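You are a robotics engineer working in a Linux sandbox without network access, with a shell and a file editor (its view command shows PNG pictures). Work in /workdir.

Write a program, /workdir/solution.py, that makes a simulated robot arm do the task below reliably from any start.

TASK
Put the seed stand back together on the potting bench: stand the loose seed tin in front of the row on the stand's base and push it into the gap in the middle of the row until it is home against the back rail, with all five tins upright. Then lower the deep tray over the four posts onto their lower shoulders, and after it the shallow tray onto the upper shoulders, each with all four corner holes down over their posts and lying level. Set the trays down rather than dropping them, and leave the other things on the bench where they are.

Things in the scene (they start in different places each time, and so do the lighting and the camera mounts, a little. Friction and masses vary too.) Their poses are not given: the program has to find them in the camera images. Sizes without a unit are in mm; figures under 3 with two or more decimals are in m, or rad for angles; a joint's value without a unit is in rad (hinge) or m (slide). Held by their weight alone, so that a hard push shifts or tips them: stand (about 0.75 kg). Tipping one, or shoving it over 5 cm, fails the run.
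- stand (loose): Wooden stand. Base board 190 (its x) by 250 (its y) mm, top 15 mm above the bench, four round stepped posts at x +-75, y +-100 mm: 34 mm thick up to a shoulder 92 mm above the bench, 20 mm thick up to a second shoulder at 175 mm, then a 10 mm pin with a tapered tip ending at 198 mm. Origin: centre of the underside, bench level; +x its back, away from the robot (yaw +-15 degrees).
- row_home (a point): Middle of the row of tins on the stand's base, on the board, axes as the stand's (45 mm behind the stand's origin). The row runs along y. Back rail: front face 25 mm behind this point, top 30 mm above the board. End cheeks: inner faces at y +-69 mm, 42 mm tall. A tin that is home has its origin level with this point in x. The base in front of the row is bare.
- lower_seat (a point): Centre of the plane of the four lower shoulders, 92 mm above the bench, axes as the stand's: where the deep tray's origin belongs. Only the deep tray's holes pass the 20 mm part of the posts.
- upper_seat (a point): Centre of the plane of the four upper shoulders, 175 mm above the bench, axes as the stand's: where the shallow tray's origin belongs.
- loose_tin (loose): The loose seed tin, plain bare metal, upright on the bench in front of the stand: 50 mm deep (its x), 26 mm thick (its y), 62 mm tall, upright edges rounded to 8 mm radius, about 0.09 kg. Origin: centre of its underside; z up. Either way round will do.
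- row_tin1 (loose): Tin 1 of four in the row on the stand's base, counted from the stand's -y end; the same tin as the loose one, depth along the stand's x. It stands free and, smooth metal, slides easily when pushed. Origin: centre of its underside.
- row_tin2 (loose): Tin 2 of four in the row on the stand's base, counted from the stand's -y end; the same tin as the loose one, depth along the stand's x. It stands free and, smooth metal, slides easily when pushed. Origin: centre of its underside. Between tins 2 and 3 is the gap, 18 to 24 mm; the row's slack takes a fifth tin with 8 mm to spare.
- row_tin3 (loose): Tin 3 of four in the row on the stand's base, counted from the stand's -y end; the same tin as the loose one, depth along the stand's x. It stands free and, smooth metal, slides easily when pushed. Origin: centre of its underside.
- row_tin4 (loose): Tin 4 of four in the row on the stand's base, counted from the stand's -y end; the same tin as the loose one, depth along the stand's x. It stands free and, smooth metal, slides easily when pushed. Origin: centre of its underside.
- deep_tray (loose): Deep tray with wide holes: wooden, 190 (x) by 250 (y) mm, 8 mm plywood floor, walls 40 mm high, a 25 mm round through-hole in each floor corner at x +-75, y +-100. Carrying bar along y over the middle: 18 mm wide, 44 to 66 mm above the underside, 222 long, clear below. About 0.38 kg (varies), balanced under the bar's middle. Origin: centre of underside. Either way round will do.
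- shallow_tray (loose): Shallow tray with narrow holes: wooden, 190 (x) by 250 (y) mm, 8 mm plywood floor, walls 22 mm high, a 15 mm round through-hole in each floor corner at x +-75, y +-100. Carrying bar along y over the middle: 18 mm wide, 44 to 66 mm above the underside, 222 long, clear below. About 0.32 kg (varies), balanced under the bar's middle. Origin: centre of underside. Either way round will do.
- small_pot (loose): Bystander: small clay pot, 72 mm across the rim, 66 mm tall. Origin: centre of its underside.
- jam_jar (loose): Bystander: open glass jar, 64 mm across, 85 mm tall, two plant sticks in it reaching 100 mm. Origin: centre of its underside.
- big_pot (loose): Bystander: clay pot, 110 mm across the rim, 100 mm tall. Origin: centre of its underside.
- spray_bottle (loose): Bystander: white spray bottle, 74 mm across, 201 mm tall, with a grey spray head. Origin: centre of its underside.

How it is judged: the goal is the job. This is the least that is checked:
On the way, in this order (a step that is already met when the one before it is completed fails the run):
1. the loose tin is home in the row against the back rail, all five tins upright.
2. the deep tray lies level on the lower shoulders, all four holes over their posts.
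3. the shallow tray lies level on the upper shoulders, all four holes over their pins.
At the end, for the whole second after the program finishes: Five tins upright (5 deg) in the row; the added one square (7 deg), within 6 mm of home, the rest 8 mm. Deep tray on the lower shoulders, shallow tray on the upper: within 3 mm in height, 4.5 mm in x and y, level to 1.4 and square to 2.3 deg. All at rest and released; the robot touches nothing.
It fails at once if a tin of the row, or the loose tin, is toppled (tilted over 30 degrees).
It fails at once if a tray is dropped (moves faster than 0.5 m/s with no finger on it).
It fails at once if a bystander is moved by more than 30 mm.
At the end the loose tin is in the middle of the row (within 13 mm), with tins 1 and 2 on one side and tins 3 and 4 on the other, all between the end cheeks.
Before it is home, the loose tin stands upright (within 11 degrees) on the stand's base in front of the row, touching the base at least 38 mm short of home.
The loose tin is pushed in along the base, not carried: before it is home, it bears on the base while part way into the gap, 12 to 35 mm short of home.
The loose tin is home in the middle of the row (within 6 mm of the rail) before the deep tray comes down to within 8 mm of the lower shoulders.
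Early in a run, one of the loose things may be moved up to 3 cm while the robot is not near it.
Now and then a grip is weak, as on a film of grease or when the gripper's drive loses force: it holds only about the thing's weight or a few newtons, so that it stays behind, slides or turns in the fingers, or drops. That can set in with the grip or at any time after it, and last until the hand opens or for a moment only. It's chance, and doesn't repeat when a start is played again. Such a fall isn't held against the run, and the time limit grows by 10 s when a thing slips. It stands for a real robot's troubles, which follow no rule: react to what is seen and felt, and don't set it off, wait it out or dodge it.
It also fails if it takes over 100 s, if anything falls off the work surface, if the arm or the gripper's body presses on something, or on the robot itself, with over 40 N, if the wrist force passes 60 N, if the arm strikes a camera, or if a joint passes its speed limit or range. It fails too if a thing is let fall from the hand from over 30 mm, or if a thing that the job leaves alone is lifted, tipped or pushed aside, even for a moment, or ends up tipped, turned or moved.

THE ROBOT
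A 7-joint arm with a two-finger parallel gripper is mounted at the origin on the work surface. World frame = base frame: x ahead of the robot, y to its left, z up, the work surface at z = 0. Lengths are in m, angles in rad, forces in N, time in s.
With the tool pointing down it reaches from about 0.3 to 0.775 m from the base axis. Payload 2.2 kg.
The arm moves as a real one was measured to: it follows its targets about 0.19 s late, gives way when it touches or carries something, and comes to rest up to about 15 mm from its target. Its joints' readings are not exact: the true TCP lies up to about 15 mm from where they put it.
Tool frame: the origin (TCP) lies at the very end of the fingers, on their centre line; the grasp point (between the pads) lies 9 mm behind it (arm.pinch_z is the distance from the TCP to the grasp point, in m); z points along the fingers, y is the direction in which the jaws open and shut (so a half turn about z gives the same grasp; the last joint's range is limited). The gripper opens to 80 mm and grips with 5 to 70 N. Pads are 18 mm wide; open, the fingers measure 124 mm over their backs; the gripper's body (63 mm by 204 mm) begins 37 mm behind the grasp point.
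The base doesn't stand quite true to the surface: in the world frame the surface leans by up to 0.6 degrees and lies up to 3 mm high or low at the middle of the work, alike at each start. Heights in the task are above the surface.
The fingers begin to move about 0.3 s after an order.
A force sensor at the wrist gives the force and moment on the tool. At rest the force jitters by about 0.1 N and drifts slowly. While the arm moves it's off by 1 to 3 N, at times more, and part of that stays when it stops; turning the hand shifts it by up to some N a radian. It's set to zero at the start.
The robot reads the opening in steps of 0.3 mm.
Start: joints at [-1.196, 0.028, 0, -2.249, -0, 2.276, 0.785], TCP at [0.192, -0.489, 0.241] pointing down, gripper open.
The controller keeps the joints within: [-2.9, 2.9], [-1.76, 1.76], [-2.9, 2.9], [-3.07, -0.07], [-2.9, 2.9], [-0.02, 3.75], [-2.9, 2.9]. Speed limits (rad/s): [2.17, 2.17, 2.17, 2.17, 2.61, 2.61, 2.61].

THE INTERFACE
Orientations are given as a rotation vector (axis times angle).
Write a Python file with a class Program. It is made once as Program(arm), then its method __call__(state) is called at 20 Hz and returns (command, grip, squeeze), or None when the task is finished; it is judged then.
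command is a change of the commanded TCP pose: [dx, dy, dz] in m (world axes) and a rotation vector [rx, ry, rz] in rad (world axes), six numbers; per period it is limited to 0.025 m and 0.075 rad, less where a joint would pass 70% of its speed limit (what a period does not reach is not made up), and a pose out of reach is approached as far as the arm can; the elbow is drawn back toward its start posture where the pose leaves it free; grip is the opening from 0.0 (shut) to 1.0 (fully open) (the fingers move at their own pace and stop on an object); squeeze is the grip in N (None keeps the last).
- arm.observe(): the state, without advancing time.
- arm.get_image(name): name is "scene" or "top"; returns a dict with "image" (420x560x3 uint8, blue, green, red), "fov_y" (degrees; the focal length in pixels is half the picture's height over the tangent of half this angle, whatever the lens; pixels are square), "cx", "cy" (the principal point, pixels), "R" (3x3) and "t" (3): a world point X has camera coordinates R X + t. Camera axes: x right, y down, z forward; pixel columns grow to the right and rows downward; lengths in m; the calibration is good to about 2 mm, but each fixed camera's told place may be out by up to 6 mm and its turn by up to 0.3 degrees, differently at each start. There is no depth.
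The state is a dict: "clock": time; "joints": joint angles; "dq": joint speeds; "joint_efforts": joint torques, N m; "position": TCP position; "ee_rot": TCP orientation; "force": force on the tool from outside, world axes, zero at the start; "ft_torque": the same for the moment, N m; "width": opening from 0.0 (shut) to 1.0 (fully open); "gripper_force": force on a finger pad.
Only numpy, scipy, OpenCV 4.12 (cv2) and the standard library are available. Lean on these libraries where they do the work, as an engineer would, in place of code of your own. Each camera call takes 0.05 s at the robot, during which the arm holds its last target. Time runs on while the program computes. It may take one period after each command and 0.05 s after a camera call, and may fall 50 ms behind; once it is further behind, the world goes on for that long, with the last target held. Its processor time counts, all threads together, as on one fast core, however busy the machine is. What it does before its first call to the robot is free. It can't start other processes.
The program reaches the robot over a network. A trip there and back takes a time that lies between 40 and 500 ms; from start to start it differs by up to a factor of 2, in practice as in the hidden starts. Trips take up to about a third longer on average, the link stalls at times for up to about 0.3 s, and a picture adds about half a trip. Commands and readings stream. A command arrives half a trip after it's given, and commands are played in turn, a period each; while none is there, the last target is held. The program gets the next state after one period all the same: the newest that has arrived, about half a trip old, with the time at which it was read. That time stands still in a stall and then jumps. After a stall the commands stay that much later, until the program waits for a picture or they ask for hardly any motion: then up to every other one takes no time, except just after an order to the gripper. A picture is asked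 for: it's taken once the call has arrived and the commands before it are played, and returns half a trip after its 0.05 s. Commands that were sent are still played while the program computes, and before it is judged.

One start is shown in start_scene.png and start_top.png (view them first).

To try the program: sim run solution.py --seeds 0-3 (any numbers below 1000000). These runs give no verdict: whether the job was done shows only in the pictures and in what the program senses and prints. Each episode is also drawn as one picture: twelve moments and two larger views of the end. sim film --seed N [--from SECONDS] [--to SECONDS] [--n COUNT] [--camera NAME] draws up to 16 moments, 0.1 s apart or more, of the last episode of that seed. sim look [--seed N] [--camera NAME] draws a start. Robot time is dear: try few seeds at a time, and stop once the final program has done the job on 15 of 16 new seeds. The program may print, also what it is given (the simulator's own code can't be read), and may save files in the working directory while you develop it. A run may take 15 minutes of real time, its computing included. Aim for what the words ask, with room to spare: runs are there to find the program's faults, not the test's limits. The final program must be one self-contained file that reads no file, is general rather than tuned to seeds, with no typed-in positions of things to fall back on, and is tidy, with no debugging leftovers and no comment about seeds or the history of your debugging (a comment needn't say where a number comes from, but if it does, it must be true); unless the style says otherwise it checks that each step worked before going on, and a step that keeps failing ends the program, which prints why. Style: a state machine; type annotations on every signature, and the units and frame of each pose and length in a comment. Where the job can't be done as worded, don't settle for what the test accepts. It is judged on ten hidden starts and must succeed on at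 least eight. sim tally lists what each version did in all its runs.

View /workdir/start_scene.png

View /workdir/start_top.png

```bash
cd /workdir; ls -la; sim --help; sim run --help; sim look --help; sim film --help; nproc; python3 -V
```

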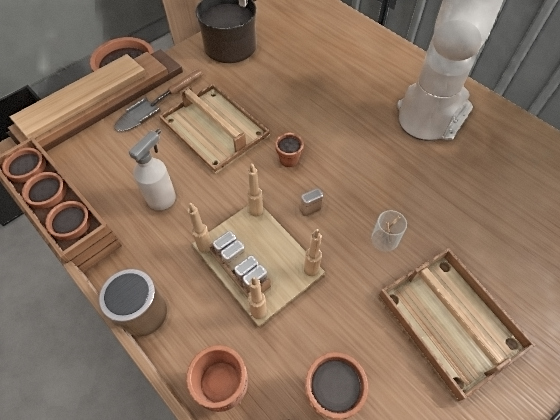

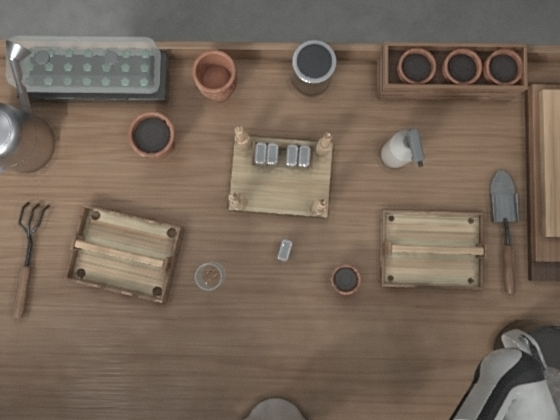

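```text
total 656
drwxr-xr-x  3 agent agent   4096 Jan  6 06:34 .
drwxr-xr-x 23 root  root    4096 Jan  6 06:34 ..
drwxr-xr-x  2 agent agent   4096 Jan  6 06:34 pics
-rw-r--r--  1 agent agent 355433 Jan  1  1970 start_scene.png
-rw-r--r--  1 agent agent 300193 Jan  1  1970 start_top.png
usage: sim [-h] {run,look,film,tally} ...

positional arguments:
  {run,look,film,tally}

options:
  -h, --help            show this help message and exit
usage: sim run [-h] [--seeds SEEDS] [--film] program

positional arguments:
  program

options:
  -h, --help     show this help message and exit
  --seeds SEEDS
  --film
usage: sim look [-h] [--seed SEED] [--camera CAMERA]

options:
  -h, --help       show this help message and exit
  --seed SEED
  --camera CAMERA
usage: sim film [-h] [--seed SEED] [--from START] [--to STOP] [--n N]
                [--camera CAMERA]

options:
  -h, --help       show this help message and exit
  --seed SEED
  --from START
  --to STOP
  --n N
  --camera CAMERA
4
Python 3.13.15
```

```bash
cd /workdir; for s in 1 2 3 4 5 6; do sim look --seed $s; done; ls -la pics; sim tally; python3 -c "import matplotlib" ; pip list 2>/dev/null
```

```text
picture: /workdir/pics/look_1.png
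picture: /workdir/pics/look_2.png
picture: /workdir/pics/look_3.png
picture: /workdir/pics/look_4.png
picture: /workdir/pics/look_5.png
picture: /workdir/pics/look_6.png
total 2120
drwxr-xr-x 2 agent agent   4096 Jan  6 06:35 .
drwxr-xr-x 3 agent agent   4096 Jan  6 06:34 ..
-rw-r--r-- 1 agent agent 354622 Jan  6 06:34 look_1.png
-rw-r--r-- 1 agent agent 358980 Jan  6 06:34 look_2.png
-rw-r--r-- 1 agent agent 357724 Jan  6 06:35 look_3.png
-rw-r--r-- 1 agent agent 357714 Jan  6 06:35 look_4.png
-rw-r--r-- 1 agent agent 359056 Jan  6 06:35 look_5.png
-rw-r--r-- 1 agent agent 363850 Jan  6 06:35 look_6.png
no runs yet
Traceback (most recent call last):
  File "<string>", line 1, in <module>
    import matplotlib
ModuleNotFoundError: No module named 'matplotlib'
```

```bash
cd /workdir; mkdir -p dev data; cat > dev/cap.py <<'E'
import numpy as np, pickle, os, time
class Program:
    def __init__(s, arm):
        s.arm=arm; s.n=0
    def __call__(s, st):
        print({k:(np.round(v,4) if not isinstance(v,float) else v) for k,v in st.items()})
        print([a for a in dir(s.arm) if not a.startswith('_')], s.arm.pinch_z)
        d={'st':st}
        for n in ('top','scene'):
            d[n]=s.arm.get_image(n); print(n, s.arm.observe()['clock'], {k:np.round(v,4).tolist() for k,v in d[n].items() if k!='image'})
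        for n in ('top','scene'):
            d[n+'2']=s.arm.get_image(n)
        i=0
        while os.path.exists(f'/workdir/data/c{i}.pkl'): i+=1
        pickle.dump(d,open(f'/workdir/data/c{i}.pkl','wb'))
        return None
E
for s in 0 1 2 3; do sim run dev/cap.py --seeds $s; done; ls data pics
```

```text
seed 0: ran (2.07 s)
  peaks (forces smoothed over 0.04 s; joint_speed as a share of its limit): {'wrist_N': 0.06, 'joint_speed': 0.0}
  printed:
    {'clock': 0.0, 'joints': array([-1.1961e+00,  2.6600e-02,  1.0000e-04, -2.2481e+00,  0.0000e+00,
            2.2765e+00,  7.8540e-01]), 'dq': array([-0.0029, -0.0013, -0.0024, -0.0008,  0.0013,  0.0046,  0.0005]), 'joint_efforts': array([ -0.1056, -28.8536,  -0.0543,  20.6766,   0.4728,   2.2067,
            -0.034 ]), 'position': array([ 0.1924, -0.4889,  0.242 ]), 'ee_rot': array([ 2.5957e+00, -1.7681e+00,  2.2000e-03]), 'force': array([0., 0., 0.]), 'ft_torque': array([-0.0019, -0.0012, -0.0029]), 'gripper_force': 0.0, 'width': 0.9994285714285716}
    ['PlanningError', 'get_image', 'observe', 'pinch_z'] 0.0088
    top 0.15 {'fov_y': 45.005, 'cx': 276.3001, 'cy': 207.1311, 'R': [[-0.0073, -1.0, -0.0004], [-0.9945, 0.0073, -0.1041], [0.1041, -0.0003, -0.9946]], 't': [-0.0125, 0.5599, 1.2056]}
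    scene 0.3333 {'fov_y': 52.33, 'cx': 281.4038, 'cy': 211.5884, 'R': [[-0.7614, 0.6482, 0.0072], [0.5607, 0.6641, -0.4946], [-0.3254, -0.3726, -0.8691]], 't': [0.4072, -0.2424, 1.205]}
1 run
seed 1: ran (1.97 s)
  peaks (forces smoothed over 0.04 s; joint_speed as a share of its limit): {'wrist_N': 0.06, 'joint_speed': 0.0}
  printed:
    {'clock': 0.0, 'joints': array([-1.1961e+00,  2.6600e-02,  1.0000e-04, -2.2481e+00,  0.0000e+00,
            2.2765e+00,  7.8540e-01]), 'dq': array([-0.0025, -0.0002,  0.003 ,  0.0017,  0.0017,  0.0024,  0.0013]), 'joint_efforts': array([ -0.1044, -28.8449,  -0.0501,  20.687 ,   0.4806,   2.21  ,
            -0.0342]), 'position': array([ 0.1924, -0.4889,  0.242 ]), 'ee_rot': array([ 2.5957e+00, -1.7681e+00,  2.2000e-03]), 'force': array([0., 0., 0.]), 'ft_torque': array([ 0.0028, -0.0065,  0.0019]), 'gripper_force': 0.0, 'width': 0.9994285714285716}
    ['PlanningError', 'get_image', 'observe', 'pinch_z'] 0.0088
    top 0.1333 {'fov_y': 45.005, 'cx': 276.3001, 'cy': 207.1311, 'R': [[-0.0204, -0.9998, -0.0043], [-0.9934, 0.0208, -0.1125], [0.1126, 0.002, -0.9936]], 't': [0.008, 0.5541, 1.2244]}
    scene 0.3 {'fov_y': 52.33, 'cx': 281.4038, 'cy': 211.5884, 'R': [[-0.7269, 0.6867, 0.0039], [0.5963, 0.6339, -0.4926], [-0.3408, -0.3557, -0.8703]], 't': [0.3867, -0.2689, 1.1738]}
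1 run
seed 2: ran (1.92 s)
  peaks (forces smoothed over 0.04 s; joint_speed as a share of its limit): {'wrist_N': 0.06, 'joint_speed': 0.0}
  printed:
    {'clock': 0.0, 'joints': array([-1.1961e+00,  2.6600e-02,  1.0000e-04, -2.2481e+00, -0.0000e+00,
            2.2765e+00,  7.8540e-01]), 'dq': array([ 0.0017,  0.0009,  0.0016, -0.0028,  0.0013,  0.001 ,  0.0004]), 'joint_efforts': array([ -0.1057, -28.8529,  -0.0631,  20.6765,   0.4752,   2.2073,
            -0.0435]), 'position': array([ 0.1924, -0.4889,  0.242 ]), 'ee_rot': array([ 2.5957e+00, -1.7681e+00,  2.2000e-03]), 'force': array([0., 0., 0.]), 'ft_torque': array([ 0.0007,  0.0037, -0.002 ]), 'gripper_force': 0.0, 'width': 0.9994285714285716}
    ['PlanningError', 'get_image', 'observe', 'pinch_z'] 0.0088
    top 0.1167 {'fov_y': 45.005, 'cx': 276.3001, 'cy': 207.1311, 'R': [[0.0121, -0.9996, 0.024], [-0.9941, -0.0146, -0.1079], [0.1082, -0.0225, -0.9939]], 't': [-0.0254, 0.5604, 1.2324]}
    scene 0.2667 {'fov_y': 52.33, 'cx': 281.4038, 'cy': 211.5884, 'R': [[-0.754, 0.6568, -0.0119], [0.5682, 0.643, -0.5136], [-0.3296, -0.394, -0.858]], 't': [0.4247, -0.2472, 1.2019]}
1 run
seed 3: ran (2.06 s)
  peaks (forces smoothed over 0.04 s; joint_speed as a share of its limit): {'wrist_N': 0.06, 'joint_speed': 0.0}
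  printed:
    {'clock': 0.0, 'joints': array([-1.1961e+00,  2.6600e-02,  1.0000e-04, -2.2481e+00,  0.0000e+00,
            2.2765e+00,  7.8540e-01]), 'dq': array([ 0.0003,  0.0014, -0.0006, -0.0022, -0.    , -0.0015,  0.    ]), 'joint_efforts': array([ -0.0969, -28.8492,  -0.0586,  20.6685,   0.4749,   2.2123,
            -0.0324]), 'position': array([ 0.1924, -0.4889,  0.242 ]), 'ee_rot': array([ 2.5957e+00, -1.7681e+00,  2.2000e-03]), 'force': array([0., 0., 0.]), 'ft_torque': array([-0.0019, -0.0026, -0.004 ]), 'gripper_force': 0.0, 'width': 0.9994285714285716}
    ['PlanningError', 'get_image', 'observe', 'pinch_z'] 0.0088
    top 0.15 {'fov_y': 45.005, 'cx': 276.3001, 'cy': 207.1311, 'R': [[0.0234, -0.9997, -0.0107], [-0.9966, -0.0225, -0.0791], [0.0788, 0.0125, -0.9968]], 't': [-0.002, 0.538, 1.2461]}
    scene 0.325 {'fov_y': 52.33, 'cx': 281.4038, 'cy': 211.5884, 'R': [[-0.7468, 0.665, -0.0053], [0.5772, 0.6443, -0.5017], [-0.3302, -0.3778, -0.865]], 't': [0.4207, -0.2541, 1.1985]}
1 run
data:
c0.pkl
c1.pkl
c2.pkl
c3.pkl

pics:
look_1.png
look_2.png
look_3.png
look_4.png
look_5.png
look_6.png
```

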